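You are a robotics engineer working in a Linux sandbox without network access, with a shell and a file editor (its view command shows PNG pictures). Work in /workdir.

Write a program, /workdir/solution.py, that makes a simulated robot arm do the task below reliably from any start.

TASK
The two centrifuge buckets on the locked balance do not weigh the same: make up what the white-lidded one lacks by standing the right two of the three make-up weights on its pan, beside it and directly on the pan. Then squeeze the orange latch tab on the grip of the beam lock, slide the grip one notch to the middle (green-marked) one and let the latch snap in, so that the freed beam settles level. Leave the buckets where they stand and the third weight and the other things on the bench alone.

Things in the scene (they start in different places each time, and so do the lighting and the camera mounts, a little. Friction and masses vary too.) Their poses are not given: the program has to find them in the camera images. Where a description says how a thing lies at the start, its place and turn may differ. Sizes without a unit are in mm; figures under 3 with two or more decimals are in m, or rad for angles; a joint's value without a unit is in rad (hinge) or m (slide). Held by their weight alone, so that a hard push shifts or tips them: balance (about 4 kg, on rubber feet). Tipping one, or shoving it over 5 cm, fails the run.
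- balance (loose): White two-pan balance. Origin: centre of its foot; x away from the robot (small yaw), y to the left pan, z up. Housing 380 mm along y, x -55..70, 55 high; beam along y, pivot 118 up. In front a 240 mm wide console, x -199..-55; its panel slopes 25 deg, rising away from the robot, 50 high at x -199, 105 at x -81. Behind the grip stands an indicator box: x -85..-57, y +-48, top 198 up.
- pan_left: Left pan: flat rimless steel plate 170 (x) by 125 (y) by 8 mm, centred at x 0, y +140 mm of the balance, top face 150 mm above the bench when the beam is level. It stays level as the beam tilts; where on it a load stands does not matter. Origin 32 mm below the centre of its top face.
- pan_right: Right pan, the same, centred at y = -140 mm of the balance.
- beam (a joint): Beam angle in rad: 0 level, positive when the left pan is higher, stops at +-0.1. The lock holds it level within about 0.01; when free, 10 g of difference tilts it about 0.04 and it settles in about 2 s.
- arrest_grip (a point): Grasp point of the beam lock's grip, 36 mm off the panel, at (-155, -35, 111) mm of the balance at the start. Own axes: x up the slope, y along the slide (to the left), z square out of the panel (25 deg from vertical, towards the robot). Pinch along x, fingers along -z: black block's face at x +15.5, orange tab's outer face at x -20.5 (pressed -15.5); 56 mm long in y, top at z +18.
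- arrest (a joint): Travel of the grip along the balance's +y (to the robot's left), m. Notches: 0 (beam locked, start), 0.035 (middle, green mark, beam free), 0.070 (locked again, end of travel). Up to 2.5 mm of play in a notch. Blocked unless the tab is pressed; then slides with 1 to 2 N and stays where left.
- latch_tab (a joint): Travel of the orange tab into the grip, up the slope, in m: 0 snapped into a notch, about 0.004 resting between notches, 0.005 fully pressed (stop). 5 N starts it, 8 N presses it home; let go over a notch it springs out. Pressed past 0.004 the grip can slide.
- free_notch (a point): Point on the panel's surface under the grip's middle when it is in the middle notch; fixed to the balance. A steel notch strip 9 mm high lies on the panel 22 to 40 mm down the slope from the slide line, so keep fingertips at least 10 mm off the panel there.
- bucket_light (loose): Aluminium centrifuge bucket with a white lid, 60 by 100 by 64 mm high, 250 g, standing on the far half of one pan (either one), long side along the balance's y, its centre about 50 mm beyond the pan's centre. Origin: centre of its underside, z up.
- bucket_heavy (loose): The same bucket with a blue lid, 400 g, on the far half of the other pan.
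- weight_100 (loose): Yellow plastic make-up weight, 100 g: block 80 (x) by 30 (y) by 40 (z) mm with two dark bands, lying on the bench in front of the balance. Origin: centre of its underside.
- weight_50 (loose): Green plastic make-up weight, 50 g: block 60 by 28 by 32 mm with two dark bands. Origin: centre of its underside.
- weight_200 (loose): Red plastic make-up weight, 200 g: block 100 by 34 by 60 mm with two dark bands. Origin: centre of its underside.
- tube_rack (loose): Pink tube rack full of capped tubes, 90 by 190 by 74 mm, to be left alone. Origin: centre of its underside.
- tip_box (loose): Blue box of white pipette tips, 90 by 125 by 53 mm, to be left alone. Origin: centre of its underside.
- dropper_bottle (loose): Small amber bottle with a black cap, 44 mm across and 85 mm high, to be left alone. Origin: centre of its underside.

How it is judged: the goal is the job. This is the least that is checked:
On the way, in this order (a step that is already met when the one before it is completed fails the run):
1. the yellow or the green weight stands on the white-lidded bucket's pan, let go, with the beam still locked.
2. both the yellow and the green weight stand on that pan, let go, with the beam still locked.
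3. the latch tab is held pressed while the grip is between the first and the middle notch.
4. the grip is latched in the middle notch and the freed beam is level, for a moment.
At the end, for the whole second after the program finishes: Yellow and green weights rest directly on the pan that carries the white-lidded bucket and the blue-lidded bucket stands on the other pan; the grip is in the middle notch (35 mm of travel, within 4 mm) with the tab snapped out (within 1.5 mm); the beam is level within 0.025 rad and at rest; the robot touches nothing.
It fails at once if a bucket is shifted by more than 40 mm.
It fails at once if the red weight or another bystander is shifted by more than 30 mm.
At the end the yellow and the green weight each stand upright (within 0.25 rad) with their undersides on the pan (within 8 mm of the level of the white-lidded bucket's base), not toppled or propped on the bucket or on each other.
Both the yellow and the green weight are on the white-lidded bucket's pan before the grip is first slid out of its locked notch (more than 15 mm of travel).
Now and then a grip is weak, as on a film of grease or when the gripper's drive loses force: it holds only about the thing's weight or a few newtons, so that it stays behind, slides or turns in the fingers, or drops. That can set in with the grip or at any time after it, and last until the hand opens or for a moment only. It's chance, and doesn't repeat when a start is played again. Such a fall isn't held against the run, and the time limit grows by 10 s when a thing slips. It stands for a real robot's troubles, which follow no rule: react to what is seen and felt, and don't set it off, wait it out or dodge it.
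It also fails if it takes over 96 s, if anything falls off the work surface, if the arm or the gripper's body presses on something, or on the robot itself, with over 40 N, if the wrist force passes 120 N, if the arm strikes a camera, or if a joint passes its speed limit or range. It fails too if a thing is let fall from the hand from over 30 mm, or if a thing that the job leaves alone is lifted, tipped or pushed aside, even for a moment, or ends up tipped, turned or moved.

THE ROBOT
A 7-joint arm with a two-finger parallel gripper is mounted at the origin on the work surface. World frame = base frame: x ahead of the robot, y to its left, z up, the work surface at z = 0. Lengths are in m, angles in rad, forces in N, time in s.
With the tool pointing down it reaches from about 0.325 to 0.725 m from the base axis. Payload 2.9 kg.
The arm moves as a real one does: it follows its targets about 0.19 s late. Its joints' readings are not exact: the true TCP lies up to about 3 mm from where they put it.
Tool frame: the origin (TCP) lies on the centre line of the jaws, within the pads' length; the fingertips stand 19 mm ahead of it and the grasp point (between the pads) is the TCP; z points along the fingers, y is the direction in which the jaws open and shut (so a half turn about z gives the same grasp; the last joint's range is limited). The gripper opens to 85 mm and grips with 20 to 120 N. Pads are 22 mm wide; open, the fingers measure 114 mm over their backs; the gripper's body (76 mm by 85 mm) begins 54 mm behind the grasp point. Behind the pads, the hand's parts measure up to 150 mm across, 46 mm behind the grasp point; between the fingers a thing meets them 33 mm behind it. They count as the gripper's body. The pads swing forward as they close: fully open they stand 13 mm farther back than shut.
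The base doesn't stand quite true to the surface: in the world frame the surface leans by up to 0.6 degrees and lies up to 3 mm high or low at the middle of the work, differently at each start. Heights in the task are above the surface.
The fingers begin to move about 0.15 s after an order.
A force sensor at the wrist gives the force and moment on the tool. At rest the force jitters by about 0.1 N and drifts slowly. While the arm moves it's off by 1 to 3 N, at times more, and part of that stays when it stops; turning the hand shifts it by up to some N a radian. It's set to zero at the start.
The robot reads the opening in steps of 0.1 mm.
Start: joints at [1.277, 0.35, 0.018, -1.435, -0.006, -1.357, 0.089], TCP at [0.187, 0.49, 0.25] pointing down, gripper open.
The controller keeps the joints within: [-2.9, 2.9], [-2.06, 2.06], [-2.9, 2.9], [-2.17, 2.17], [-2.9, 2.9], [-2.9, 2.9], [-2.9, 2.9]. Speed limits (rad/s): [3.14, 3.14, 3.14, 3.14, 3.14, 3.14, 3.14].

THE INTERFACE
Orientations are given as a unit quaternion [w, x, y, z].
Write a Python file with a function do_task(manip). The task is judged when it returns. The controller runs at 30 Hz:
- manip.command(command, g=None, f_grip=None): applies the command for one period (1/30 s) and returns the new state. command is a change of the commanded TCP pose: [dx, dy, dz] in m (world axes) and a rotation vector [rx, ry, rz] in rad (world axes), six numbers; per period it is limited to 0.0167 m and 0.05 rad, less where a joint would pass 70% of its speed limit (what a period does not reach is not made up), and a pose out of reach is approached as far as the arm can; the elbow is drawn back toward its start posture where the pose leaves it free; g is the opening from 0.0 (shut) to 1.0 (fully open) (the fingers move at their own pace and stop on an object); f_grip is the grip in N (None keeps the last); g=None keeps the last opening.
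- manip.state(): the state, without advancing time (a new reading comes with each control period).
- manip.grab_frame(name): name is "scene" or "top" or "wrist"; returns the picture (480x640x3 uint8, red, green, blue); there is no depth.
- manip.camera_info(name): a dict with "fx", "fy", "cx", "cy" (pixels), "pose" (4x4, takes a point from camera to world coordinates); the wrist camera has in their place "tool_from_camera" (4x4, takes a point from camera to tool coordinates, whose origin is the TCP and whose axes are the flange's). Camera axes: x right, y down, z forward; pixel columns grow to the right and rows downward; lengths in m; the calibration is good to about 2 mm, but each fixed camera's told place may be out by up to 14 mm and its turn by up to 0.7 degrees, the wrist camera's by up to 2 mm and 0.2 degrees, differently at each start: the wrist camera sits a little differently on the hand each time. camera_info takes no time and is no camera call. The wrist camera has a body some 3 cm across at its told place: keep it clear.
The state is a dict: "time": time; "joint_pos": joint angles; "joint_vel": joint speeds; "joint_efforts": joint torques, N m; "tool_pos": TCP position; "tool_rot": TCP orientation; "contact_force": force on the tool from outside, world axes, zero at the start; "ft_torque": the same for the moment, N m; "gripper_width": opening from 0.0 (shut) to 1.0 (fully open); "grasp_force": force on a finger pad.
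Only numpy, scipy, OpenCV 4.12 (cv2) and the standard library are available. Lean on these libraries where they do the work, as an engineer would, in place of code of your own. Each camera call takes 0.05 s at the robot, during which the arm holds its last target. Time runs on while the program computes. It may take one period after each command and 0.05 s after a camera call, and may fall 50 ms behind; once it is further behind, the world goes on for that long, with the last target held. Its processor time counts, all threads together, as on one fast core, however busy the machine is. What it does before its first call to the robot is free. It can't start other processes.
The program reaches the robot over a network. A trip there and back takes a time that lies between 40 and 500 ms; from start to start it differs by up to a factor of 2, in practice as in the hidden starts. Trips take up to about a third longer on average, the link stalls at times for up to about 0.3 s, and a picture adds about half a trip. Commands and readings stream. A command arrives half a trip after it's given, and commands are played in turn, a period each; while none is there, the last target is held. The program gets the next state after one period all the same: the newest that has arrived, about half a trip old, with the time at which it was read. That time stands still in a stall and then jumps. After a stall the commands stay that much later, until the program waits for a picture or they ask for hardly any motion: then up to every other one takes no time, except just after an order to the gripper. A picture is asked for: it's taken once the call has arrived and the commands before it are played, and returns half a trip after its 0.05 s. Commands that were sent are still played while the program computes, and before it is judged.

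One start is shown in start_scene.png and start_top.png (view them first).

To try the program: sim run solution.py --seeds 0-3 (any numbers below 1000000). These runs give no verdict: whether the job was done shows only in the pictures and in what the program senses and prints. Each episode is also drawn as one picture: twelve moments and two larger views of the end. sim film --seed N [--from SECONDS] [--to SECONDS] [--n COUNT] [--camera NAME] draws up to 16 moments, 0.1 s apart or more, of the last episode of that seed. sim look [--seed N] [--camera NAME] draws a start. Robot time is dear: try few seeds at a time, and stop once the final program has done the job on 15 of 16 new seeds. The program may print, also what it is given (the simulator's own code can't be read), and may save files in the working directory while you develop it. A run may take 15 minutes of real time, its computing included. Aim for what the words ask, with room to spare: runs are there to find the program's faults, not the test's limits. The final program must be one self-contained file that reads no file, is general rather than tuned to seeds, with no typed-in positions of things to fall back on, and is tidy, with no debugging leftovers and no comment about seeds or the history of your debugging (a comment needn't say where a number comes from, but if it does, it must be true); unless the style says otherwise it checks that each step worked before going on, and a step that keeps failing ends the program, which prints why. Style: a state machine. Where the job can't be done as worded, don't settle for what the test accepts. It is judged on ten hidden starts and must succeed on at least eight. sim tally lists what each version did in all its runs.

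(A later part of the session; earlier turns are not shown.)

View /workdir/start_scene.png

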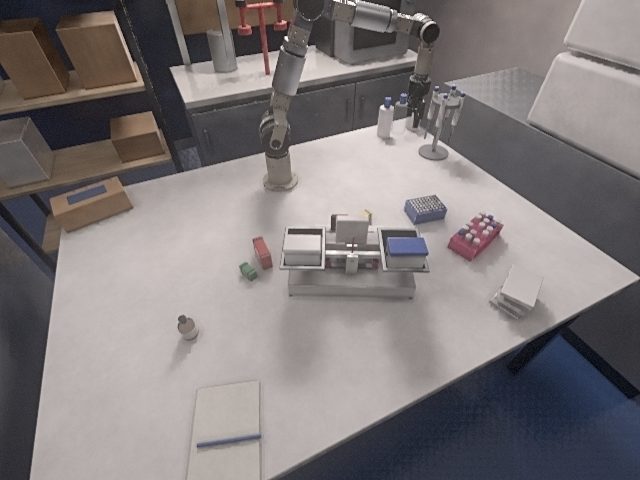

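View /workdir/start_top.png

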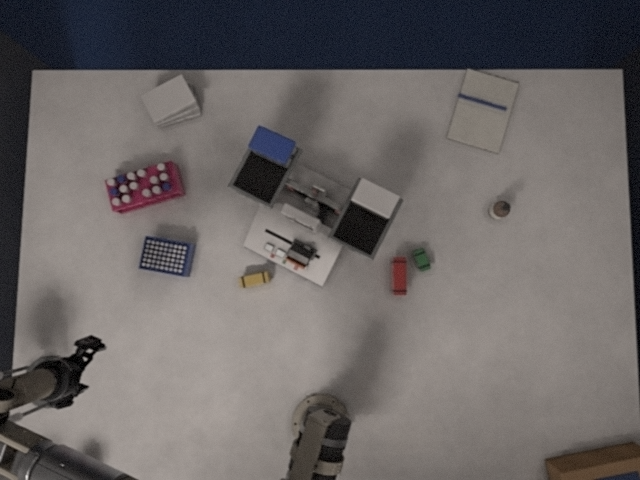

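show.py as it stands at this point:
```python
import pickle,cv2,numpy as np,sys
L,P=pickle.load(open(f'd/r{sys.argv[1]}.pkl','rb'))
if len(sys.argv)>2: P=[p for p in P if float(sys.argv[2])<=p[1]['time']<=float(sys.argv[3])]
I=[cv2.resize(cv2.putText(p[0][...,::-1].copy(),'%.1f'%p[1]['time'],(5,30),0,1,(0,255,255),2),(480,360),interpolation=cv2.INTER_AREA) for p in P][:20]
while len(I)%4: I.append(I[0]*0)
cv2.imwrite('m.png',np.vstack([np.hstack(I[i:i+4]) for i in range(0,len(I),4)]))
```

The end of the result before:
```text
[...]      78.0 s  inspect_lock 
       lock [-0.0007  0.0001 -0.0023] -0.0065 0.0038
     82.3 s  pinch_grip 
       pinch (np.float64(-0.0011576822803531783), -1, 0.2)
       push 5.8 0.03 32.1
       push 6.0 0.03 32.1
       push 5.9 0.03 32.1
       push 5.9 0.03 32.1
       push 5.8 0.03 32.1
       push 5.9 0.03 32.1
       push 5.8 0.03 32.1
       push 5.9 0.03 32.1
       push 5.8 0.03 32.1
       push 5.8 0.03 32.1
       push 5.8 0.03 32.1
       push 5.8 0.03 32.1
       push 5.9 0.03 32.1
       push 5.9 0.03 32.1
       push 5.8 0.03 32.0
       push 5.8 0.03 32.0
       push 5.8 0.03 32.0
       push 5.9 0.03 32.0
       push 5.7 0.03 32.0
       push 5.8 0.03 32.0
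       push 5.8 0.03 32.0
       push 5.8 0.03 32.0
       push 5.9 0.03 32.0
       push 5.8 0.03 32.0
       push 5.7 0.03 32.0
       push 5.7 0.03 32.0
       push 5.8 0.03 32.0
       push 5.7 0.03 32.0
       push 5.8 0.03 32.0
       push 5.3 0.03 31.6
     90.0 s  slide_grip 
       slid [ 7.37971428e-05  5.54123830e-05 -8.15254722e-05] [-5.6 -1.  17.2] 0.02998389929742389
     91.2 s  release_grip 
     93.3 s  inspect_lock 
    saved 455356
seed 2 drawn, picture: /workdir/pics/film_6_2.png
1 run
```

```bash
cd /workdir; cat > lg.py <<'E'
import pickle,numpy as np,sys
np.set_printoptions(precision=1,suppress=True,linewidth=200,floatmode='fixed')
L,P=pickle.load(open(f'd/r{sys.argv[1]}.pkl','rb'));a,b,k=map(float,sys.argv[2:5])
c=L[0][0]['tool_pos']+np.cumsum([l[1][0][:3] for l in L],0)
for i,(s,_,kw) in enumerate(L):
    if a<=s['time']<=b and i%k==0: print('%.2f'%s['time'],c[i]*1e3,s['tool_pos']*1e3,(s['tool_pos']-c[i])*1e3,s['contact_force'],'w%.1f/%.0f f%.1f'%(s['gripper_width']*85,kw['g']*85,s['grasp_force']),' '.join('%.3f'%x for x in s['joint_pos']))
E
python3 lg.py 455356 54 62 3; python3 show.py 455356
```

View /workdir/m.png

```text
54.02 [419.3 -89.3 191.4] [420.7 -84.7 203.1] [ 1.4  4.6 11.8] [-0.7 -0.3  0.2] w58.0/58 f0.0 -0.136 0.150 -0.250 -1.840 0.481 -1.082 0.527
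54.12 [419.5 -89.3 179.6] [419.7 -86.0 200.0] [ 0.2  3.3 20.4] [-0.8 -0.1 -0.3] w58.0/58 f0.0 -0.132 0.124 -0.255 -1.881 0.493 -1.021 0.603
54.22 [419.6 -89.3 169.6] [420.3 -85.9 194.0] [ 0.7  3.4 24.4] [-1.2 -0.0 -0.4] w58.0/58 f0.0 -0.126 0.106 -0.256 -1.923 0.509 -0.956 0.662
54.32 [419.6 -89.3 164.4] [420.5 -85.4 184.8] [ 0.9  3.9 20.4] [-0.7 -0.5 -0.6] w58.0/58 f0.0 -0.121 0.101 -0.257 -1.959 0.527 -0.897 0.694
54.42 [419.6 -89.3 163.3] [420.5 -85.8 176.6] [ 0.9  3.6 13.3] [-0.5 -0.3 -0.2] w58.0/58 f0.0 -0.121 0.101 -0.257 -1.986 0.545 -0.854 0.702
54.51 [419.6 -89.3 163.3] [420.6 -85.5 170.5] [1.0 3.9 7.2] [-1.1  0.5 -0.7] w58.0/58 f0.0 -0.122 0.106 -0.256 -2.001 0.560 -0.829 0.697
54.62 [419.6 -89.3 163.3] [420.7 -85.9 166.3] [1.1 3.4 3.0] [-0.7  0.3 -0.3] w58.0/58 f0.0 -0.124 0.111 -0.257 -2.009 0.572 -0.814 0.688
54.72 [419.6 -89.3 163.3] [420.4 -87.4 164.6] [0.8 2.0 1.3] [-1.0  0.0 -0.1] w58.0/58 f0.0 -0.127 0.113 -0.258 -2.012 0.577 -0.808 0.683
54.82 [419.6 -89.3 163.3] [420.1 -88.6 164.0] [0.5 0.8 0.7] [-1.3  0.3 -0.3] w58.0/58 f0.0 -0.129 0.114 -0.260 -2.014 0.580 -0.806 0.680
54.91 [419.6 -89.3 163.3] [419.9 -89.3 163.7] [0.3 0.0 0.4] [-1.2  0.2 -0.4] w58.0/58 f0.0 -0.131 0.114 -0.260 -2.014 0.581 -0.806 0.679
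55.02 [419.6 -89.3 163.3] [419.8 -89.8 163.6] [ 0.2 -0.5  0.3] [-1.1  0.2 -0.3] w58.0/58 f0.0 -0.132 0.115 -0.261 -2.014 0.581 -0.805 0.678
55.12 [419.6 -89.3 163.3] [419.7 -90.1 163.5] [ 0.1 -0.7  0.2] [-1.0  0.2 -0.2] w58.0/58 f0.0 -0.132 0.115 -0.261 -2.014 0.582 -0.805 0.678
55.21 [419.6 -89.3 163.2] [419.6 -90.2 163.5] [-0.0 -0.9  0.3] [-1.1  0.1 -0.2] w58.0/58 f0.0 -0.133 0.115 -0.261 -2.015 0.582 -0.805 0.678
55.32 [420.0 -89.1 162.3] [419.6 -90.3 163.5] [-0.4 -1.3  1.2] [-1.2  0.2 -0.2] w58.0/58 f0.0 -0.133 0.115 -0.261 -2.015 0.582 -0.805 0.677
55.42 [421.1 -88.4 159.9] [419.6 -90.5 163.4] [-1.5 -2.0  3.6] [-1.2  0.2 -0.1] w58.0/58 f0.0 -0.133 0.115 -0.261 -2.015 0.582 -0.805 0.677
55.52 [423.1 -87.2 155.4] [419.7 -90.6 162.9] [-3.4 -3.4  7.6] [-1.0  0.2 -0.2] w58.0/58 f0.0 -0.134 0.116 -0.261 -2.015 0.583 -0.804 0.676
55.62 [425.8 -85.5 149.3] [420.2 -90.8 161.4] [-5.6 -5.3 12.1] [-1.0  0.1 -0.1] w58.0/58 f0.0 -0.134 0.119 -0.261 -2.016 0.586 -0.799 0.674
55.72 [428.8 -83.7 142.4] [421.7 -89.9 158.2] [-7.1 -6.2 15.8] [-1.4  0.1  0.1] w58.0/58 f0.0 -0.134 0.126 -0.258 -2.018 0.593 -0.791 0.668
55.82 [431.9 -81.8 135.4] [424.0 -88.1 153.3] [-7.9 -6.3 17.9] [-0.8  0.1  0.3] w58.0/58 f0.0 -0.135 0.137 -0.252 -2.021 0.602 -0.779 0.660
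55.92 [434.9 -79.9 128.5] [426.7 -86.1 147.3] [-8.2 -6.2 18.8] [-1.7  0.6  0.1] w58.0/58 f0.0 -0.135 0.151 -0.246 -2.024 0.614 -0.764 0.650
56.02 [437.9 -78.1 121.8] [429.7 -84.2 140.7] [-8.2 -6.1 18.9] [-1.6 -0.5 -0.4] w58.0/58 f0.0 -0.136 0.166 -0.240 -2.027 0.628 -0.748 0.639
56.12 [440.4 -76.5 116.1] [432.7 -82.2 133.8] [-7.7 -5.7 17.7] [-0.4  0.1 -0.1] w58.0/58 f0.0 -0.137 0.181 -0.233 -2.030 0.642 -0.731 0.627
56.22 [442.1 -75.5 112.3] [435.7 -80.3 127.1] [-6.4 -4.8 14.8] [-0.7  0.5 -0.1] w58.0/58 f0.0 -0.139 0.197 -0.226 -2.033 0.657 -0.714 0.614
56.32 [442.9 -75.0 110.4] [438.4 -78.5 120.9] [-4.5 -3.5 10.5] [-1.1 -0.4 -0.9] w58.0/58 f0.0 -0.140 0.211 -0.219 -2.035 0.670 -0.700 0.603
56.42 [443.1 -74.9 109.9] [440.5 -77.2 116.0] [-2.6 -2.4  6.1] [-1.0  0.2 -0.5] w58.0/58 f0.0 -0.142 0.223 -0.213 -2.037 0.681 -0.688 0.594
56.52 [443.1 -74.9 109.9] [441.9 -76.4 112.8] [-1.2 -1.6  2.9] [-0.8  0.3 -0.4] w58.0/58 f0.0 -0.143 0.230 -0.210 -2.037 0.688 -0.680 0.588
56.62 [443.1 -74.9 109.9] [442.7 -76.0 111.2] [-0.5 -1.2  1.3] [-1.0  0.4 -0.2] w58.0/58 f0.0 -0.143 0.234 -0.208 -2.038 0.692 -0.676 0.585
56.72 [443.1 -74.9 109.9] [443.0 -75.9 110.5] [-0.1 -1.0  0.6] [-1.0  0.2 -0.3] w58.0/58 f0.0 -0.144 0.236 -0.207 -2.038 0.694 -0.674 0.583
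56.82 [443.1 -74.9 109.9] [443.1 -75.8 110.3] [-0.0 -0.9  0.4] [-0.9  0.1 -0.4] w58.0/58 f0.0 -0.144 0.236 -0.207 -2.038 0.694 -0.674 0.583
56.92 [443.1 -74.9 109.9] [443.2 -75.8 110.2] [ 0.0 -0.9  0.3] [-0.8  0.2 -0.4] w58.0/58 f0.0 -0.144 0.237 -0.206 -2.038 0.694 -0.673 0.582
57.02 [443.1 -74.9 109.9] [443.2 -75.7 110.1] [ 0.0 -0.9  0.2] [-0.8  0.0 -0.2] w58.0/0 f0.0 -0.144 0.237 -0.206 -2.038 0.694 -0.673 0.582
57.12 [443.1 -74.9 109.9] [443.2 -75.7 110.1] [ 0.0 -0.9  0.2] [-0.9  0.1 -0.3] w58.0/0 f0.0 -0.144 0.237 -0.206 -2.038 0.694 -0.673 0.582
57.22 [443.1 -74.9 109.9] [443.2 -75.7 110.1] [ 0.0 -0.9  0.2] [-0.9  0.2 -0.4] w56.6/0 f0.0 -0.144 0.237 -0.206 -2.038 0.694 -0.673 0.582
57.32 [443.1 -74.9 109.9] [443.2 -75.7 110.1] [ 0.0 -0.9  0.2] [-0.9 -0.0 -0.3] w42.4/0 f0.0 -0.144 0.237 -0.206 -2.038 0.694 -0.673 0.582
57.41 [443.1 -74.9 109.9] [444.6 -75.7 111.2] [ 1.5 -0.8  1.3] [ 1.0  0.1 15.0] w30.0/0 f31.1 -0.146 0.236 -0.206 -2.037 0.703 -0.673 0.571
57.52 [443.1 -74.9 109.9] [444.6 -75.6 111.1] [ 1.5 -0.8  1.3] [-0.5 -0.4 16.1] w30.0/0 f31.6 -0.145 0.236 -0.206 -2.037 0.703 -0.672 0.572
57.62 [443.2 -74.9 109.9] [444.6 -75.6 111.1] [ 1.4 -0.8  1.2] [-0.4 -0.3 15.9] w30.0/0 f31.5 -0.145 0.236 -0.206 -2.037 0.703 -0.672 0.572
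57.71 [443.5 -74.8 110.1] [444.6 -75.6 111.1] [ 1.1 -0.8  1.1] [-0.5 -0.4 15.9] w30.0/0 f31.5 -0.145 0.236 -0.206 -2.037 0.703 -0.672 0.572
57.82 [443.8 -74.8 110.2] [444.6 -75.6 111.1] [ 0.8 -0.8  0.9] [-0.5 -0.5 15.9] w30.0/0 f31.5 -0.145 0.236 -0.206 -2.037 0.703 -0.672 0.572
57.92 [444.1 -74.8 110.3] [444.6 -75.6 111.1] [ 0.5 -0.9  0.8] [-0.5 -0.5 15.9] w30.0/0 f31.5 -0.145 0.236 -0.206 -2.037 0.703 -0.672 0.572
58.02 [444.4 -74.7 110.5] [444.6 -75.6 111.1] [ 0.2 -0.9  0.7] [-0.4 -0.5 16.0] w30.0/0 f31.5 -0.145 0.236 -0.206 -2.037 0.703 -0.672 0.572
58.12 [444.7 -74.7 110.6] [444.6 -75.6 111.1] [-0.1 -0.9  0.5] [-0.5 -0.4 15.9] w30.0/0 f31.5 -0.145 0.236 -0.206 -2.037 0.703 -0.672 0.572
58.22 [445.0 -74.7 110.7] [444.6 -75.6 111.1] [-0.3 -1.0  0.4] [-0.5 -0.6 15.8] w30.0/0 f31.5 -0.145 0.236 -0.206 -2.037 0.703 -0.672 0.572
58.32 [445.2 -74.6 110.9] [444.6 -75.6 111.2] [-0.6 -1.0  0.3] [-0.8 -0.7 13.6] w30.0/0 f30.9 -0.145 0.236 -0.206 -2.037 0.703 -0.673 0.573
58.42 [445.4 -74.6 111.0] [444.6 -75.6 111.2] [-0.8 -1.0  0.2] [-1.2 -0.0 13.2] w30.0/0 f30.6 -0.145 0.236 -0.206 -2.037 0.702 -0.673 0.573
58.52 [445.7 -74.6 111.1] [444.6 -75.6 111.2] [-1.0 -1.0  0.1] [-1.7 -0.1 12.7] w30.0/0 f29.9 -0.145 0.236 -0.206 -2.037 0.701 -0.673 0.575
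58.61 [445.8 -74.6 111.1] [444.6 -75.6 111.2] [-1.1 -1.1  0.1] [-2.0  0.1 12.5] w30.0/0 f29.5 -0.144 0.236 -0.206 -2.036 0.700 -0.673 0.576
58.72 [445.8 -74.5 111.1] [444.6 -75.6 111.2] [-1.1 -1.1  0.1] [-2.4  0.2 12.1] w30.0/0 f28.9 -0.144 0.236 -0.206 -2.036 0.698 -0.673 0.577
58.82 [445.7 -74.1 111.1] [444.6 -75.6 111.2] [-1.1 -1.5  0.1] [-2.6  0.5 11.7] w30.0/0 f28.8 -0.144 0.236 -0.206 -2.036 0.698 -0.673 0.578
58.92 [445.6 -72.9 111.1] [444.7 -75.7 111.2] [-0.9 -2.8  0.1] [-2.7  0.6 11.5] w30.0/0 f28.8 -0.144 0.236 -0.206 -2.036 0.698 -0.673 0.578
59.02 [445.4 -70.6 111.1] [444.7 -75.7 111.2] [-0.7 -5.0  0.1] [-2.7  0.5 11.8] w30.0/0 f28.8 -0.144 0.236 -0.206 -2.036 0.698 -0.673 0.578
59.11 [445.0 -67.6 111.1] [444.6 -75.6 111.2] [-0.4 -8.1  0.1] [-2.2 -0.9 12.5] w30.0/0 f28.6 -0.143 0.236 -0.207 -2.036 0.695 -0.673 0.581
59.22 [444.7 -64.1 111.1] [444.7 -75.6 111.2] [ -0.0 -11.5   0.1] [-4.3 -0.3 14.6] w30.0/0 f28.7 -0.143 0.236 -0.206 -2.036 0.695 -0.673 0.583
59.31 [444.3 -60.7 111.1] [444.7 -75.6 111.2] [  0.4 -15.0   0.1] [-7.8  0.0 18.5] w30.0/0 f28.2 -0.142 0.236 -0.206 -2.036 0.694 -0.672 0.587
59.42 [444.0 -57.2 111.1] [444.7 -75.5 111.2] [  0.7 -18.3   0.1] [-3.5 -2.1 14.2] w30.0/0 f29.9 -0.134 0.234 -0.210 -2.039 0.691 -0.664 0.595
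59.51 [443.6 -53.7 111.1] [444.5 -73.7 111.2] [  0.9 -20.0   0.1] [-3.3 -2.5 14.5] w30.0/0 f30.5 -0.127 0.231 -0.211 -2.043 0.690 -0.658 0.603
59.62 [443.2 -50.2 111.1] [444.1 -69.8 111.2] [  0.9 -19.6   0.2] [-3.5 -2.6 15.3] w30.0/0 f30.3 -0.117 0.227 -0.210 -2.048 0.688 -0.653 0.613
59.72 [442.9 -46.9 111.0] [443.8 -66.3 111.2] [  0.9 -19.5   0.2] [-4.1 -2.3 15.4] w30.0/0 f30.2 -0.109 0.224 -0.209 -2.052 0.686 -0.647 0.622
59.82 [442.6 -44.0 111.0] [443.4 -62.6 111.3] [  0.9 -18.6   0.2] [-4.3 -1.6 15.6] w30.0/0 f29.7 -0.099 0.220 -0.208 -2.057 0.684 -0.642 0.632
59.92 [442.4 -42.1 111.0] [443.1 -58.9 111.3] [  0.7 -16.8   0.2] [-4.6 -1.7 16.5] w30.0/0 f29.6 -0.090 0.217 -0.207 -2.061 0.682 -0.637 0.641
60.02 [442.3 -41.2 111.0] [442.8 -55.8 111.3] [  0.5 -14.6   0.3] [-5.1 -1.2 16.5] w30.0/0 f29.6 -0.082 0.214 -0.206 -2.065 0.680 -0.632 0.650
60.12 [442.3 -41.0 111.0] [442.6 -53.2 111.3] [  0.3 -12.3   0.3] [-5.2 -1.2 16.9] w30.0/0 f29.5 -0.076 0.211 -0.205 -2.068 0.678 -0.629 0.657
60.22 [442.3 -40.9 111.0] [442.4 -51.6 111.3] [  0.2 -10.6   0.3] [-5.3 -1.5 17.2] w30.0/0 f29.5 -0.071 0.210 -0.205 -2.070 0.677 -0.626 0.662
60.31 [442.3 -40.9 111.0] [442.4 -50.8 111.3] [ 0.1 -9.8  0.3] [-5.3 -1.4 16.6] w30.0/0 f29.6 -0.069 0.209 -0.205 -2.071 0.676 -0.625 0.664
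60.42 [442.3 -40.9 111.0] [442.3 -50.4 111.3] [ 0.1 -9.4  0.3] [-5.2 -1.4 17.1] w30.0/0 f29.6 -0.068 0.208 -0.205 -2.072 0.676 -0.624 0.665
60.52 [442.3 -40.9 111.0] [442.3 -50.2 111.3] [ 0.1 -9.3  0.3] [-5.4 -1.4 17.0] w30.0/0 f29.6 -0.068 0.208 -0.205 -2.072 0.676 -0.624 0.666
60.62 [442.3 -40.9 111.0] [442.3 -50.2 111.3] [ 0.1 -9.3  0.3] [-5.0 -1.5 17.0] w30.0/56 f29.6 -0.068 0.208 -0.205 -2.072 0.676 -0.624 0.666
60.72 [442.3 -40.9 111.0] [442.3 -50.2 111.3] [ 0.1 -9.3  0.3] [-5.2 -1.2 17.0] w30.0/56 f29.6 -0.068 0.208 -0.205 -2.072 0.676 -0.624 0.666
60.82 [442.3 -40.9 111.0] [441.2 -49.8 109.8] [-1.1 -8.9 -1.2] [-0.5 -1.1 -1.2] w35.8/56 f0.0 -0.068 0.209 -0.204 -2.074 0.676 -0.622 0.674
60.92 [442.3 -40.9 111.0] [441.9 -43.8 109.5] [-0.4 -2.9 -1.5] [-2.1  0.8 -0.5] w50.5/56 f0.0 -0.062 0.209 -0.196 -2.076 0.677 -0.622 0.677
61.02 [442.3 -40.9 111.0] [442.7 -39.7 109.7] [ 0.4  1.3 -1.3] [-1.4  0.4 -0.1] w56.0/56 f0.0 -0.055 0.209 -0.195 -2.076 0.681 -0.621 0.680
61.12 [442.1 -41.0 111.3] [441.9 -40.9 109.5] [-0.2  0.2 -1.8] [-0.9 -0.2 -0.1] w56.0/56 f0.0 -0.054 0.208 -0.195 -2.076 0.671 -0.621 0.681
61.22 [441.2 -41.6 113.5] [442.0 -40.7 110.0] [ 0.8  0.9 -3.5] [-1.1  0.2 -0.1] w56.0/56 f0.0 -0.054 0.207 -0.195 -2.076 0.671 -0.622 0.681
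61.32 [438.4 -43.3 119.8] [442.2 -40.7 110.7] [ 3.8  2.6 -9.1] [-0.7  0.3 -0.5] w56.0/56 f0.0 -0.054 0.206 -0.195 -2.076 0.671 -0.622 0.682
61.42 [433.4 -46.3 131.2] [442.3 -41.0 112.2] [  8.8   5.2 -19.1] [-0.9 -0.2 -0.5] w56.0/56 f0.0 -0.053 0.202 -0.195 -2.076 0.667 -0.622 0.685
61.52 [427.5 -49.9 146.7] [440.0 -41.8 116.0] [ 12.5   8.1 -30.7] [-0.4 -0.1 -0.7] w56.0/56 f0.0 -0.052 0.192 -0.200 -2.076 0.657 -0.633 0.695
61.62 [422.5 -52.9 163.9] [435.2 -44.2 123.5] [ 12.7   8.7 -40.4] [-0.7  0.2 -0.9] w56.0/56 f0.0 -0.048 0.171 -0.210 -2.076 0.637 -0.653 0.712
61.72 [419.8 -54.6 180.0] [429.2 -47.1 135.1] [  9.5   7.4 -45.0] [-1.1  0.6 -0.6] w56.0/56 f0.0 -0.044 0.141 -0.223 -2.073 0.608 -0.683 0.739
61.82 [418.8 -55.1 192.7] [424.6 -50.2 150.4] [  5.8   4.9 -42.3] [-1.4 -0.1 -0.3] w56.0/56 f0.0 -0.038 0.106 -0.235 -2.065 0.574 -0.719 0.772
61.92 [418.7 -55.2 200.4] [421.0 -52.6 166.3] [  2.3   2.6 -34.1] [-1.3 -0.0 -0.4] w56.0/56 f0.0 -0.033 0.073 -0.244 -2.052 0.540 -0.757 0.808
```

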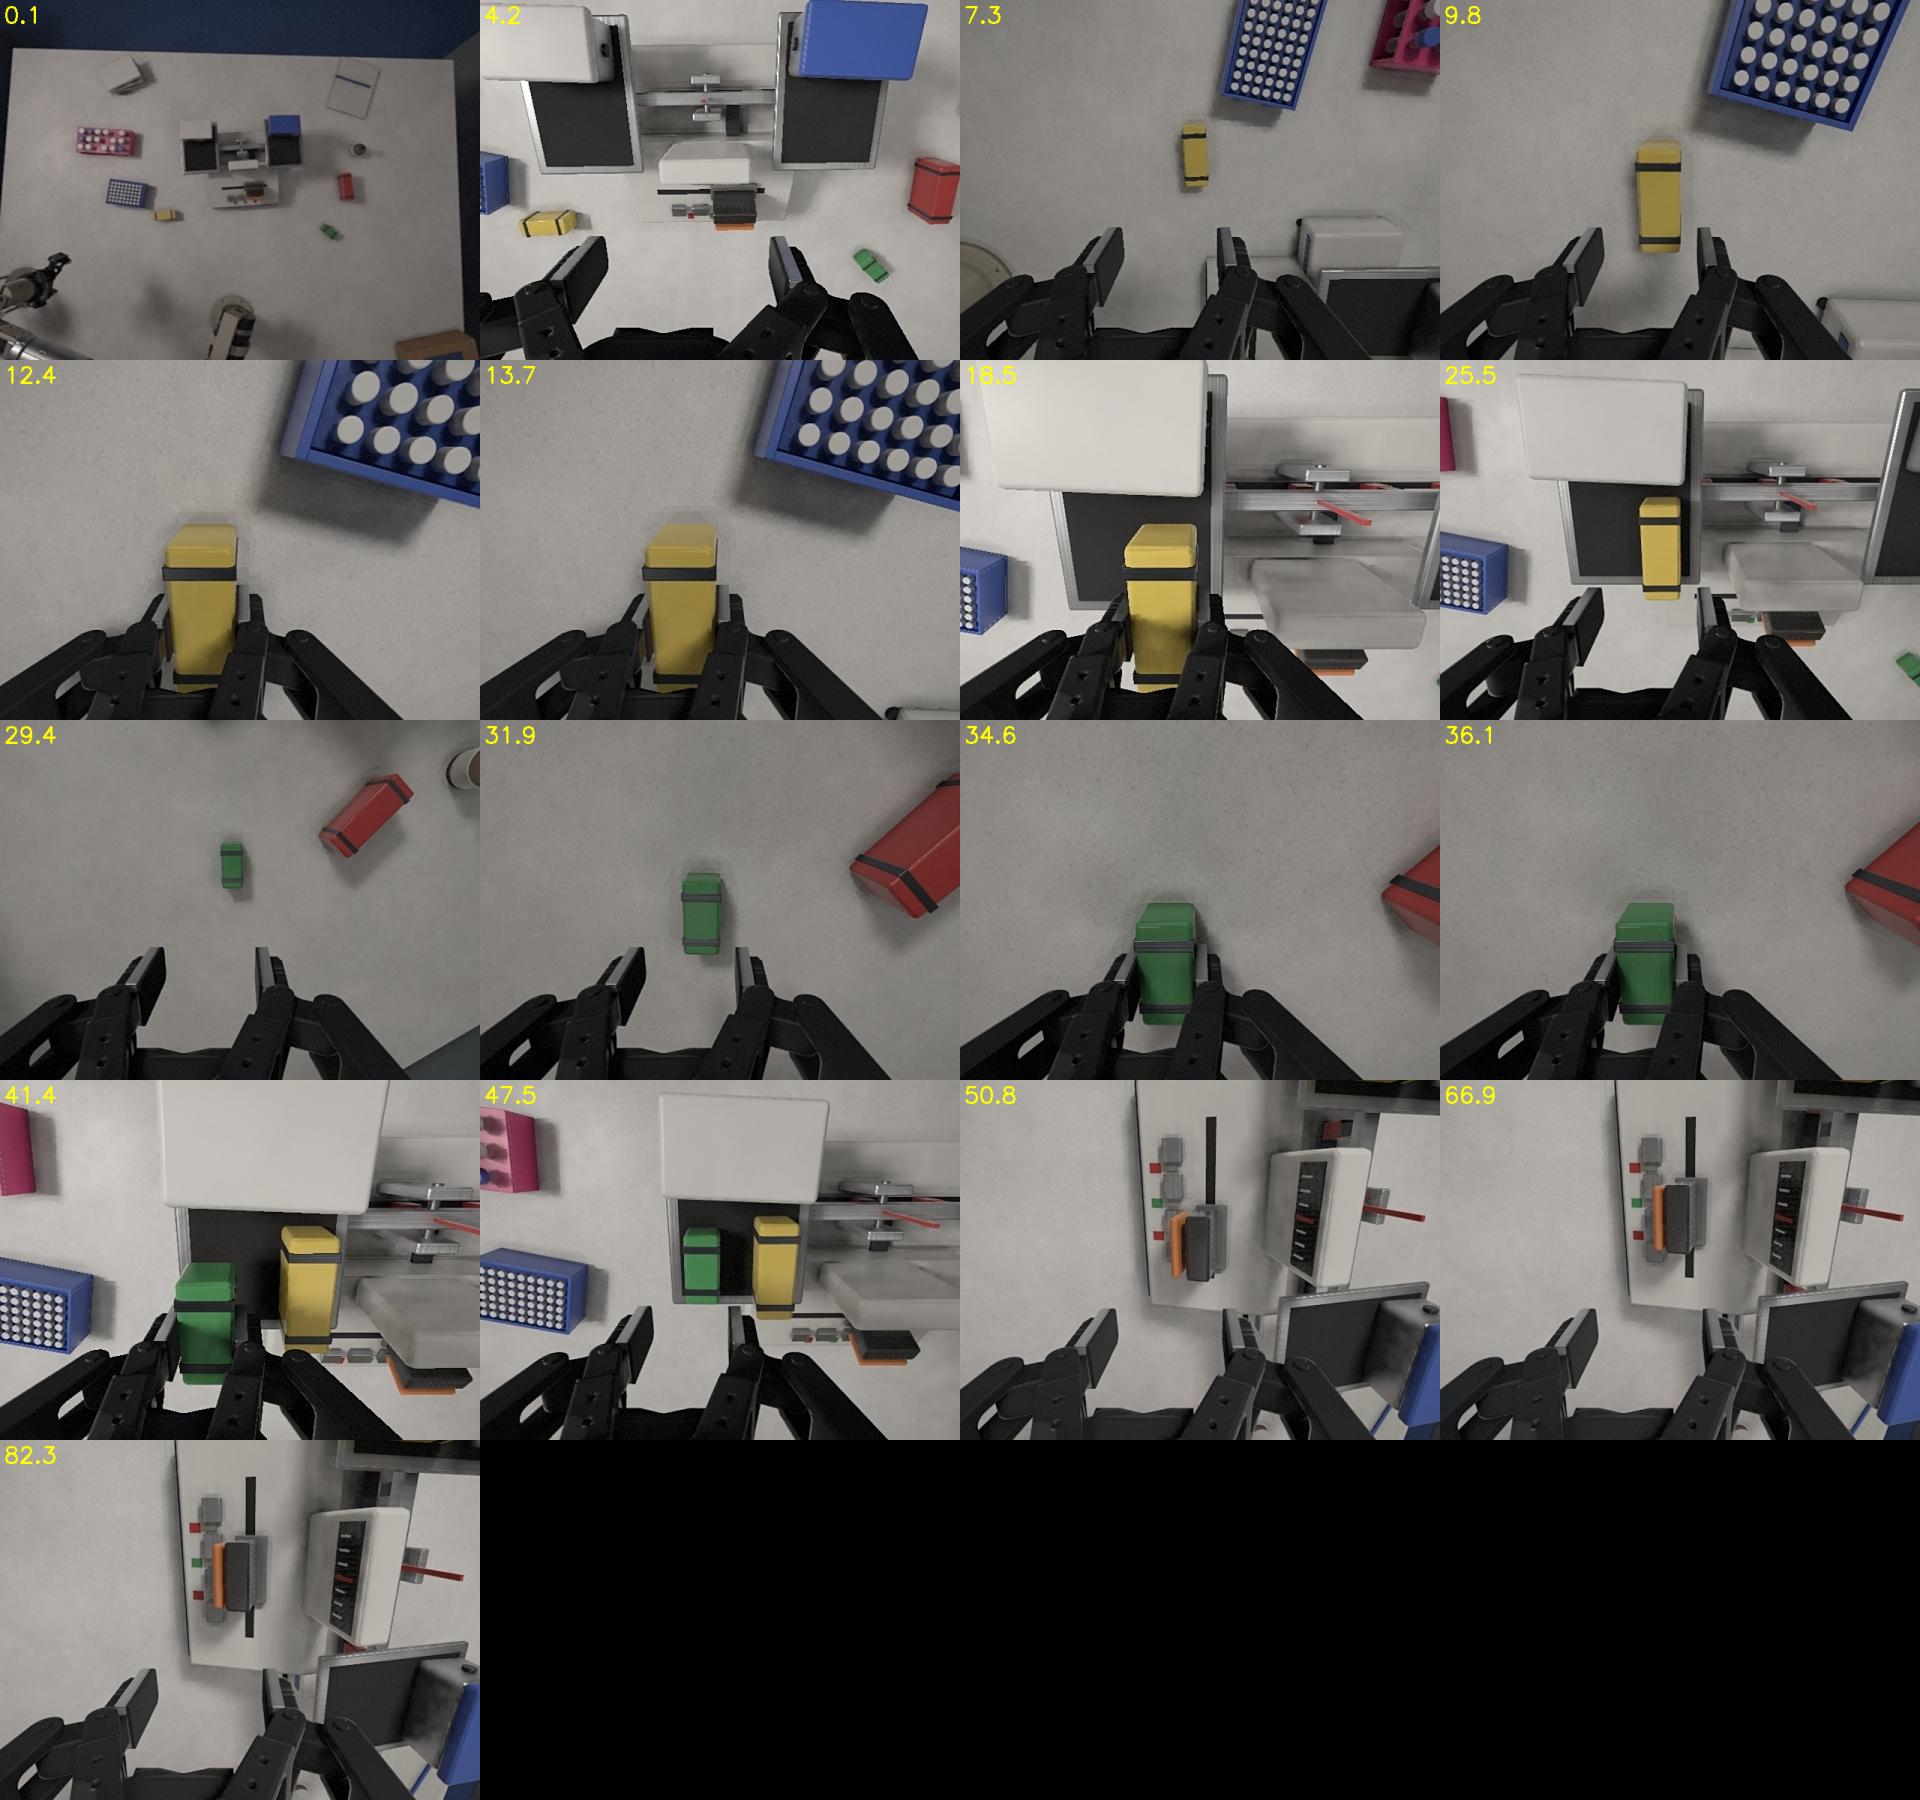

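```bash
cd /workdir; python3 - <<'E'
import pickle,numpy as np
from scipy.spatial.transform import Rotation as R
np.set_printoptions(precision=2,suppress=True,linewidth=220,floatmode='fixed')
L,P=pickle.load(open('d/r455356.pkl','rb'))
r0=None
for i,(s,a,k) in enumerate(L):
    if 56.9<s['time']<61.2 and i%4==0:
        r=R.from_quat(s['tool_rot'],scalar_first=True); r0=r0 or r
        print('%.2f'%s['time'],s['contact_force'],s['ft_torque'],s['joint_efforts'],(r*r0.inv()).as_rotvec()*1e3)
E
python3 lg.py 455356 11 13.5 3 | cut -c1-110;python3 lg.py 455356 19.5 23.5 3| cut -c1-110
```

```text
56.95 [-0.74  0.13 -0.36] [-0.15  0.26 -0.01] [-2.33 -9.19  1.50  5.43  1.37  1.15 -0.10] [0.00 0.00 0.00]
57.08 [-0.82  0.08 -0.13] [-0.15  0.26 -0.01] [-2.33 -9.18  1.51  5.43  1.37  1.15 -0.10] [ 0.04  0.09 -0.02]
57.22 [-0.90  0.21 -0.39] [-0.15  0.25 -0.00] [-2.32 -9.15  1.52  5.43  1.36  1.14 -0.10] [0.02 0.10 0.02]
57.35 [-0.43  0.07 -0.19] [-0.17  0.31 -0.00] [-2.33 -9.19  1.53  5.42  1.37  1.15 -0.10] [0.02 0.13 0.03]
57.48 [ 0.03 -0.10 15.33] [ 0.26 -0.03  0.11] [-2.32 -9.00  1.56  5.83  1.01  0.93  0.04] [ 0.61 -6.98  1.97]
57.62 [-0.44 -0.32 15.94] [ 0.23 -0.01  0.09] [-2.32 -9.01  1.56  5.82  1.01  0.94  0.04] [ 0.63 -6.96  2.00]
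57.75 [-0.48 -0.43 15.81] [ 0.21 -0.00  0.09] [-2.28 -8.95  1.56  5.89  1.00  0.93  0.05] [ 0.57 -7.00  2.05]
57.88 [-0.44 -0.40 15.97] [ 0.22 -0.01  0.09] [-1.87 -8.42  1.62  6.60  0.88  0.87  0.11] [ 0.56 -6.98  2.01]
58.02 [-0.43 -0.46 15.99] [ 0.22 -0.02  0.10] [-1.43 -7.72  1.70  7.65  0.69  0.75  0.10] [ 0.62 -6.95  1.99]
58.15 [-0.49 -0.49 15.86] [ 0.19 -0.00  0.09] [-0.97 -6.98  1.79  8.79  0.47  0.62  0.11] [ 0.64 -6.93  1.92]
58.28 [-0.67 -0.62 13.80] [0.09 0.13 0.12] [-0.52 -6.25  1.87  9.24  0.25  0.48  0.14] [ 1.08 -6.64  1.50]
58.42 [-1.21 -0.04 13.20] [0.13 0.26 0.19] [-0.07 -5.52  1.97 10.09  0.02  0.35  0.16] [ 1.12 -6.25  1.29]
58.54 [-1.74  0.03 12.76] [0.16 0.34 0.17] [ 0.28 -4.90  2.05 10.55 -0.18  0.23  0.12] [ 0.32 -5.64  1.82]
58.68 [-2.27  0.20 12.15] [0.21 0.39 0.19] [ 0.64 -4.30  2.12 11.05 -0.37  0.11  0.09] [-0.17 -4.94  2.00]
58.82 [-2.57  0.49 11.66] [0.24 0.45 0.23] [ 0.81 -4.00  2.16 11.44 -0.51  0.04  0.10] [-0.38 -4.41  1.93]
58.95 [-2.67  0.69 11.67] [0.26 0.46 0.24] [ 1.64 -4.53  2.24 11.32 -0.58  0.10  0.11] [-0.37 -4.40  1.91]
59.08 [-2.36 -0.16 12.36] [0.18 0.28 0.16] [ 2.33 -7.32  2.56  9.87 -0.73  0.57  0.09] [-0.83 -3.85  1.66]
59.22 [-4.31 -0.31 14.60] [0.23 0.41 0.31] [  2.36 -14.73   2.18   5.72  -1.20   1.77   0.21] [-0.31 -3.14 -0.02]
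59.35 [-6.03 -1.02 16.64] [0.22 0.55 0.44] [  2.76 -19.33   2.63   2.63  -0.79   2.00   0.31] [-1.96 -2.62 -4.10]
59.48 [-2.60 -2.75 13.86] [-0.02  0.39  0.34] [  3.71 -20.65   3.12   1.88  -0.71   1.16   0.34] [ -5.45  -4.10 -10.14]
59.62 [-3.48 -2.59 15.28] [0.07 0.40 0.38] [  3.05 -19.64   2.74   2.01  -0.77   1.41   0.34] [-4.93 -3.80 -9.55]
59.75 [-4.05 -2.47 15.43] [0.09 0.43 0.40] [  2.99 -19.25   2.74   2.04  -0.77   1.50   0.35] [-4.80 -3.75 -9.40]
59.88 [-4.61 -1.32 16.50] [0.22 0.39 0.48] [  2.51 -18.60   2.40   2.16  -0.87   1.77   0.38] [-4.08 -3.50 -8.49]
60.02 [-5.10 -1.18 16.47] [0.23 0.42 0.49] [  2.49 -18.27   2.45   2.19  -0.86   1.81   0.37] [-3.99 -3.49 -8.28]
60.14 [-5.32 -1.15 16.86] [0.24 0.42 0.48] [  2.44 -18.03   2.45   2.23  -0.87   1.84   0.37] [-3.91 -3.53 -8.13]
60.27 [-5.40 -1.49 16.84] [0.24 0.42 0.49] [  2.45 -17.96   2.46   2.22  -0.87   1.85   0.37] [-3.88 -3.49 -8.05]
60.42 [-5.24 -1.38 17.12] [0.23 0.44 0.50] [  2.53 -17.98   2.50   2.19  -0.86   1.85   0.38] [-3.90 -3.52 -8.10]
60.55 [-5.26 -1.45 17.09] [0.24 0.43 0.51] [  2.55 -17.99   2.51   2.18  -0.86   1.85   0.38] [-3.96 -3.54 -8.13]
60.68 [-5.20 -1.51 17.00] [0.23 0.42 0.50] [  2.56 -17.99   2.52   2.17  -0.87   1.85   0.38] [-3.95 -3.53 -8.15]
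60.82 [-0.54 -1.08 -1.23] [-0.22  0.26 -0.04] [  2.55 -18.02   2.52   6.64  -0.75   1.10   0.09] [ -0.61   1.19 -15.61]
60.95 [-1.02 -0.64  0.64] [-0.20  0.24 -0.05] [  2.07 -22.88   1.92   5.64  -1.01   1.17   0.10] [ 1.13  1.87 -0.46]
61.08 [-1.61 -0.05 -0.64] [-0.15  0.29  0.02] [  2.00 -26.65   1.08   5.83  -1.16   1.12   0.10] [2.93 3.23 0.57]
11.00 [358.9 247.1  25.9] [359.1 246.4  40.2] [ 0.2 -0.7 14.3] [ 0.1  0.0 -0.2] w52.0/52 f0.0 0.722 0.418 -0.0
11.10 [358.9 247.1  25.5] [359.0 246.3  33.2] [ 0.1 -0.8  7.7] [-0.4  0.2 -0.1] w52.0/52 f0.0 0.724 0.431 -0.0
11.20 [358.9 247.1  25.5] [359.0 246.3  29.0] [ 0.0 -0.8  3.5] [0.1 0.3 0.2] w52.0/52 f0.0 0.725 0.440 -0.027 
11.30 [358.9 247.1  25.5] [359.0 246.3  27.0] [ 0.1 -0.8  1.5] [-0.1  0.2  0.2] w52.0/52 f0.0 0.726 0.444 -0.0
11.40 [358.9 247.1  25.5] [359.0 246.3  26.2] [ 0.1 -0.8  0.7] [0.1 0.0 0.2] w52.0/52 f0.0 0.728 0.446 -0.031 
11.50 [358.9 247.1  25.5] [358.9 246.2  25.9] [ 0.0 -0.9  0.4] [-0.1 -0.1  0.2] w52.0/52 f0.0 0.730 0.447 -0.0
11.60 [358.9 247.1  25.5] [358.7 246.1  25.6] [-0.2 -1.0  0.2] [-0.1  0.1  0.1] w52.0/0 f0.0 0.731 0.447 -0.03
11.70 [358.9 247.1  25.5] [358.5 245.9  25.5] [-0.4 -1.2  0.0] [0.0 0.1 0.1] w52.0/0 f0.0 0.732 0.448 -0.037 -
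11.80 [358.9 247.1  25.5] [358.4 245.8  25.4] [-0.5 -1.3 -0.1] [0.0 0.2 0.2] w50.6/0 f0.0 0.734 0.448 -0.038 -
11.90 [358.9 247.1  25.5] [358.2 245.6  25.2] [-0.7 -1.5 -0.2] [ 0.1 -0.0  0.2] w36.3/0 f0.0 0.735 0.449 -0.04
12.00 [358.9 247.1  25.5] [358.2 245.6  25.3] [-0.7 -1.5 -0.1] [0.4 0.3 0.6] w29.5/0 f30.8 0.737 0.449 -0.042 
12.10 [358.9 247.1  25.5] [358.1 245.5  25.3] [-0.8 -1.6 -0.1] [0.4 0.2 2.3] w29.5/0 f31.3 0.738 0.449 -0.043 
12.38 [358.9 247.1  25.5] [358.2 245.5  25.3] [-0.8 -1.6 -0.1] [ 0.0 -0.0  3.3] w29.5/0 f31.4 0.741 0.450 -0.0
12.49 [358.9 247.1  25.6] [358.2 245.5  25.3] [-0.7 -1.6 -0.3] [ 0.1 -0.3  2.6] w29.5/0 f31.2 0.741 0.451 -0.0
12.59 [358.9 247.1  26.9] [358.2 245.5  25.3] [-0.7 -1.6 -1.5] [-0.0 -0.3  1.8] w29.5/0 f31.2 0.742 0.451 -0.0
12.69 [358.9 247.1  30.2] [358.2 245.6  25.4] [-0.7 -1.5 -4.9] [ 0.3 -0.3 -0.2] w29.5/0 f31.0 0.743 0.451 -0.0
12.79 [358.9 247.1  35.5] [358.4 245.9  25.6] [-0.5 -1.2 -9.9] [ 0.1  0.2 -0.9] w29.5/0 f30.9 0.744 0.451 -0.0
12.89 [358.9 247.1  40.7] [358.6 246.0  26.3] [ -0.3  -1.1 -14.4] [ 0.1  0.6 -1.5] w29.5/0 f30.9 0.745 0.451 -
12.99 [358.9 247.1  44.1] [358.3 245.6  30.1] [ -0.6  -1.4 -14.0] [ 0.2 -0.0 -1.0] w29.5/0 f30.9 0.746 0.444 -
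13.09 [358.9 247.1  45.3] [358.6 246.0  35.8] [-0.2 -1.1 -9.6] [ 0.2  0.2 -0.9] w29.5/0 f30.9 0.748 0.433 -0.0
13.19 [358.9 247.1  45.5] [358.9 246.1  40.5] [-0.0 -0.9 -4.9] [ 0.2 -0.3 -1.0] w29.5/0 f30.9 0.749 0.424 -0.0
13.29 [358.9 247.1  45.5] [359.0 246.2  43.5] [ 0.1 -0.9 -2.0] [ 0.2  0.5 -0.7] w29.5/0 f30.9 0.751 0.419 -0.0
13.39 [358.9 247.1  45.5] [358.9 246.2  44.8] [ 0.0 -0.9 -0.7] [ 0.2  0.1 -1.0] w29.5/0 f30.9 0.751 0.416 -0.0
13.49 [358.9 247.1  45.5] [358.8 246.2  45.2] [-0.0 -0.9 -0.2] [ 0.0  0.0 -1.0] w29.5/0 f30.9 0.752 0.416 -0.0
19.59 [544.4  84.0 181.3] [544.5  83.2 191.5] [ 0.1 -0.8 10.2] [-0.7 -0.6 -1.4] w29.5/0 f30.8 0.283 0.473 -0.0
19.69 [544.4  84.0 181.3] [544.4  83.2 186.4] [-0.0 -0.8  5.1] [-0.5 -0.7 -1.4] w29.5/0 f30.8 0.281 0.477 -0.0
19.79 [544.4  84.0 181.3] [544.4  83.2 183.6] [ 0.0 -0.9  2.2] [-0.4 -0.3 -1.0] w29.5/0 f30.8 0.278 0.479 -0.0
19.89 [544.4  84.0 181.3] [544.5  83.2 182.3] [ 0.0 -0.9  1.0] [-0.6 -0.3 -1.2] w29.5/0 f30.8 0.276 0.479 -0.0
19.99 [544.4  84.0 181.3] [544.5  83.2 181.7] [ 0.0 -0.9  0.3] [-0.3 -0.3 -1.1] w29.5/0 f30.8 0.274 0.479 -0.0
20.08 [544.4  84.0 181.3] [544.5  83.2 181.2] [ 0.0 -0.9 -0.1] [-0.4 -0.3 -1.1] w29.5/0 f30.8 0.272 0.479 -0.0
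20.19 [544.4  84.0 181.3] [544.4  83.2 180.8] [-0.0 -0.9 -0.6] [-0.4 -0.3 -1.1] w29.5/0 f30.8 0.269 0.479 -0.0
20.29 [544.4  84.0 181.3] [544.4  83.2 180.4] [-0.1 -0.9 -0.9] [-0.5 -0.5 -1.1] w29.5/0 f30.8 0.267 0.479 -0.0
20.39 [544.4  84.0 181.3] [544.3  83.2 180.0] [-0.1 -0.9 -1.3] [-0.5 -0.2 -1.2] w29.5/0 f30.8 0.265 0.479 -0.0
20.49 [544.4  84.0 181.3] [544.3  83.2 179.7] [-0.1 -0.9 -1.6] [-0.4 -0.2 -1.2] w29.5/0 f30.8 0.263 0.479 -0.0
20.59 [544.4  84.0 181.0] [544.3  83.1 179.4] [-0.1 -0.9 -1.6] [-0.4 -0.5 -1.1] w29.5/0 f30.8 0.261 0.479 -0.0
20.69 [544.4  84.0 180.1] [544.3  83.2 179.6] [-0.2 -0.9 -0.5] [-0.2 -0.2 -1.4] w29.5/0 f30.8 0.260 0.478 -0.0
20.78 [544.4  84.0 179.2] [544.4  83.1 180.3] [-0.1 -0.9  1.1] [-0.4 -0.3 -1.2] w29.5/0 f30.8 0.258 0.476 -0.0
20.89 [544.4  84.0 178.3] [544.3  83.2 180.8] [-0.1 -0.9  2.6] [-0.5 -0.5 -1.0] w29.5/0 f30.8 0.256 0.475 -0.0
20.98 [544.4  84.0 177.4] [544.5  83.2 180.8] [ 0.1 -0.9  3.4] [-0.3 -0.5 -1.0] w29.5/0 f30.8 0.255 0.474 -0.0
21.09 [544.4  84.0 176.5] [544.5  83.2 180.1] [ 0.0 -0.9  3.7] [-0.4 -0.1 -1.1] w29.5/0 f30.8 0.253 0.474 -0.0
21.19 [544.4  84.0 175.5] [544.5  83.2 179.4] [ 0.0 -0.8  3.9] [-0.6 -0.2 -1.0] w29.5/0 f30.8 0.251 0.474 -0.0
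21.29 [544.4  84.0 174.6] [544.5  83.2 178.7] [ 0.0 -0.9  4.1] [-0.4 -0.1 -1.0] w29.5/0 f30.8 0.250 0.474 -0.0
21.39 [544.4  84.0 173.7] [544.5  83.2 178.0] [ 0.1 -0.8  4.3] [-0.4 -0.3 -1.1] w29.5/0 f30.8 0.249 0.474 -0.0
21.49 [544.4  84.0 172.8] [544.5  83.2 177.3] [ 0.1 -0.8  4.5] [-0.3 -0.4 -1.0] w29.5/0 f30.8 0.247 0.474 -0.0
21.59 [544.4  84.0 171.9] [544.5  83.2 176.6] [ 0.1 -0.8  4.7] [-0.5 -0.5 -0.9] w29.5/0 f30.8 0.246 0.474 -0.0
21.69 [544.4  84.0 171.0] [544.6  83.2 175.9] [ 0.1 -0.8  5.0] [-0.4 -0.4 -0.7] w29.5/0 f30.8 0.245 0.474 -0.0
21.79 [544.4  84.0 170.1] [544.6  83.2 175.3] [ 0.2 -0.8  5.2] [-0.5 -0.4 -0.8] w29.5/0 f30.8 0.244 0.474 -0.0
21.89 [544.4  84.0 169.1] [544.7  83.2 174.7] [ 0.2 -0.8  5.6] [-0.5 -0.6  0.9] w29.5/0 f30.9 0.243 0.474 -0.0
21.99 [544.4  84.0 175.8] [544.9  83.2 174.3] [ 0.4 -0.9 -1.5] [-0.9 -0.7  2.5] w29.5/0 f31.1 0.242 0.474 -0.0
22.09 [544.4  84.0 175.8] [544.9  83.2 173.9] [ 0.4 -0.9 -1.9] [-1.0 -0.8  4.4] w29.5/44 f31.4 0.241 0.474 -0.
22.19 [544.4  84.0 175.8] [544.9  83.1 173.1] [ 0.5 -0.9 -2.7] [-1.7 -0.2  7.7] w29.5/44 f31.8 0.240 0.474 -0.
22.29 [544.4  84.0 175.8] [544.9  83.1 172.9] [ 0.5 -1.0 -2.9] [-1.6 -0.0  8.7] w29.5/44 f31.9 0.239 0.474 -0.
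22.39 [544.4  84.0 175.8] [544.9  83.1 172.6] [ 0.5 -0.9 -3.2] [ 2.1 -0.3  1.5] w30.9/44 f0.0 0.238 0.475 -0.0
22.49 [544.4  84.0 175.8] [543.5  83.0 172.6] [-0.9 -1.0 -3.2] [-0.3 -0.5  1.4] w43.5/44 f0.0 0.237 0.474 -0.0
22.59 [544.4  84.0 175.9] [542.9  82.9 172.6] [-1.6 -1.2 -3.3] [-0.7 -1.0  0.8] w44.0/44 f0.0 0.236 0.475 -0.0
22.69 [544.5  84.0 177.3] [543.2  82.9 173.0] [-1.3 -1.2 -4.3] [-0.4 -0.6  0.1] w44.0/44 f0.0 0.235 0.475 -0.0
22.79 [544.5  84.1 182.3] [543.6  83.0 173.4] [-0.9 -1.1 -8.9] [-0.6 -0.6  0.3] w44.0/44 f0.0 0.234 0.475 -0.0
22.88 [544.7  84.1 192.6] [543.9  83.0 173.7] [ -0.8  -1.0 -19.0] [-0.4 -0.5 -0.1] w44.0/44 f0.0 0.233 0.475 -
22.99 [544.9  84.1 208.0] [544.1  83.1 175.0] [ -0.8  -1.0 -33.0] [-0.6 -0.4 -0.2] w44.0/44 f0.0 0.232 0.473 -
23.09 [545.2  84.1 226.1] [544.2  83.1 177.6] [ -1.0  -1.0 -48.5] [-0.5 -0.3 -0.3] w44.0/44 f0.0 0.231 0.470 -
23.19 [545.5  84.2 243.6] [544.3  83.2 183.6] [ -1.2  -1.0 -60.0] [-0.2 -0.7 -0.4] w44.0/44 f0.0 0.230 0.465 0
23.29 [545.7  84.2 257.5] [544.7  83.2 194.0] [ -1.1  -1.0 -63.4] [-0.9 -0.5 -0.2] w44.0/44 f0.0 0.228 0.457 0
23.39 [545.9  84.2 266.0] [545.1  83.3 208.5] [ -0.7  -0.9 -57.4] [-0.3  0.2 -0.3] w44.0/44 f0.0 0.226 0.447 0
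23.49 [545.9  84.2 269.5] [545.6  83.4 225.3] [ -0.3  -0.8 -44.2] [-0.4 -0.5  0.3] w44.0/44 f0.0 0.223 0.436 0
```

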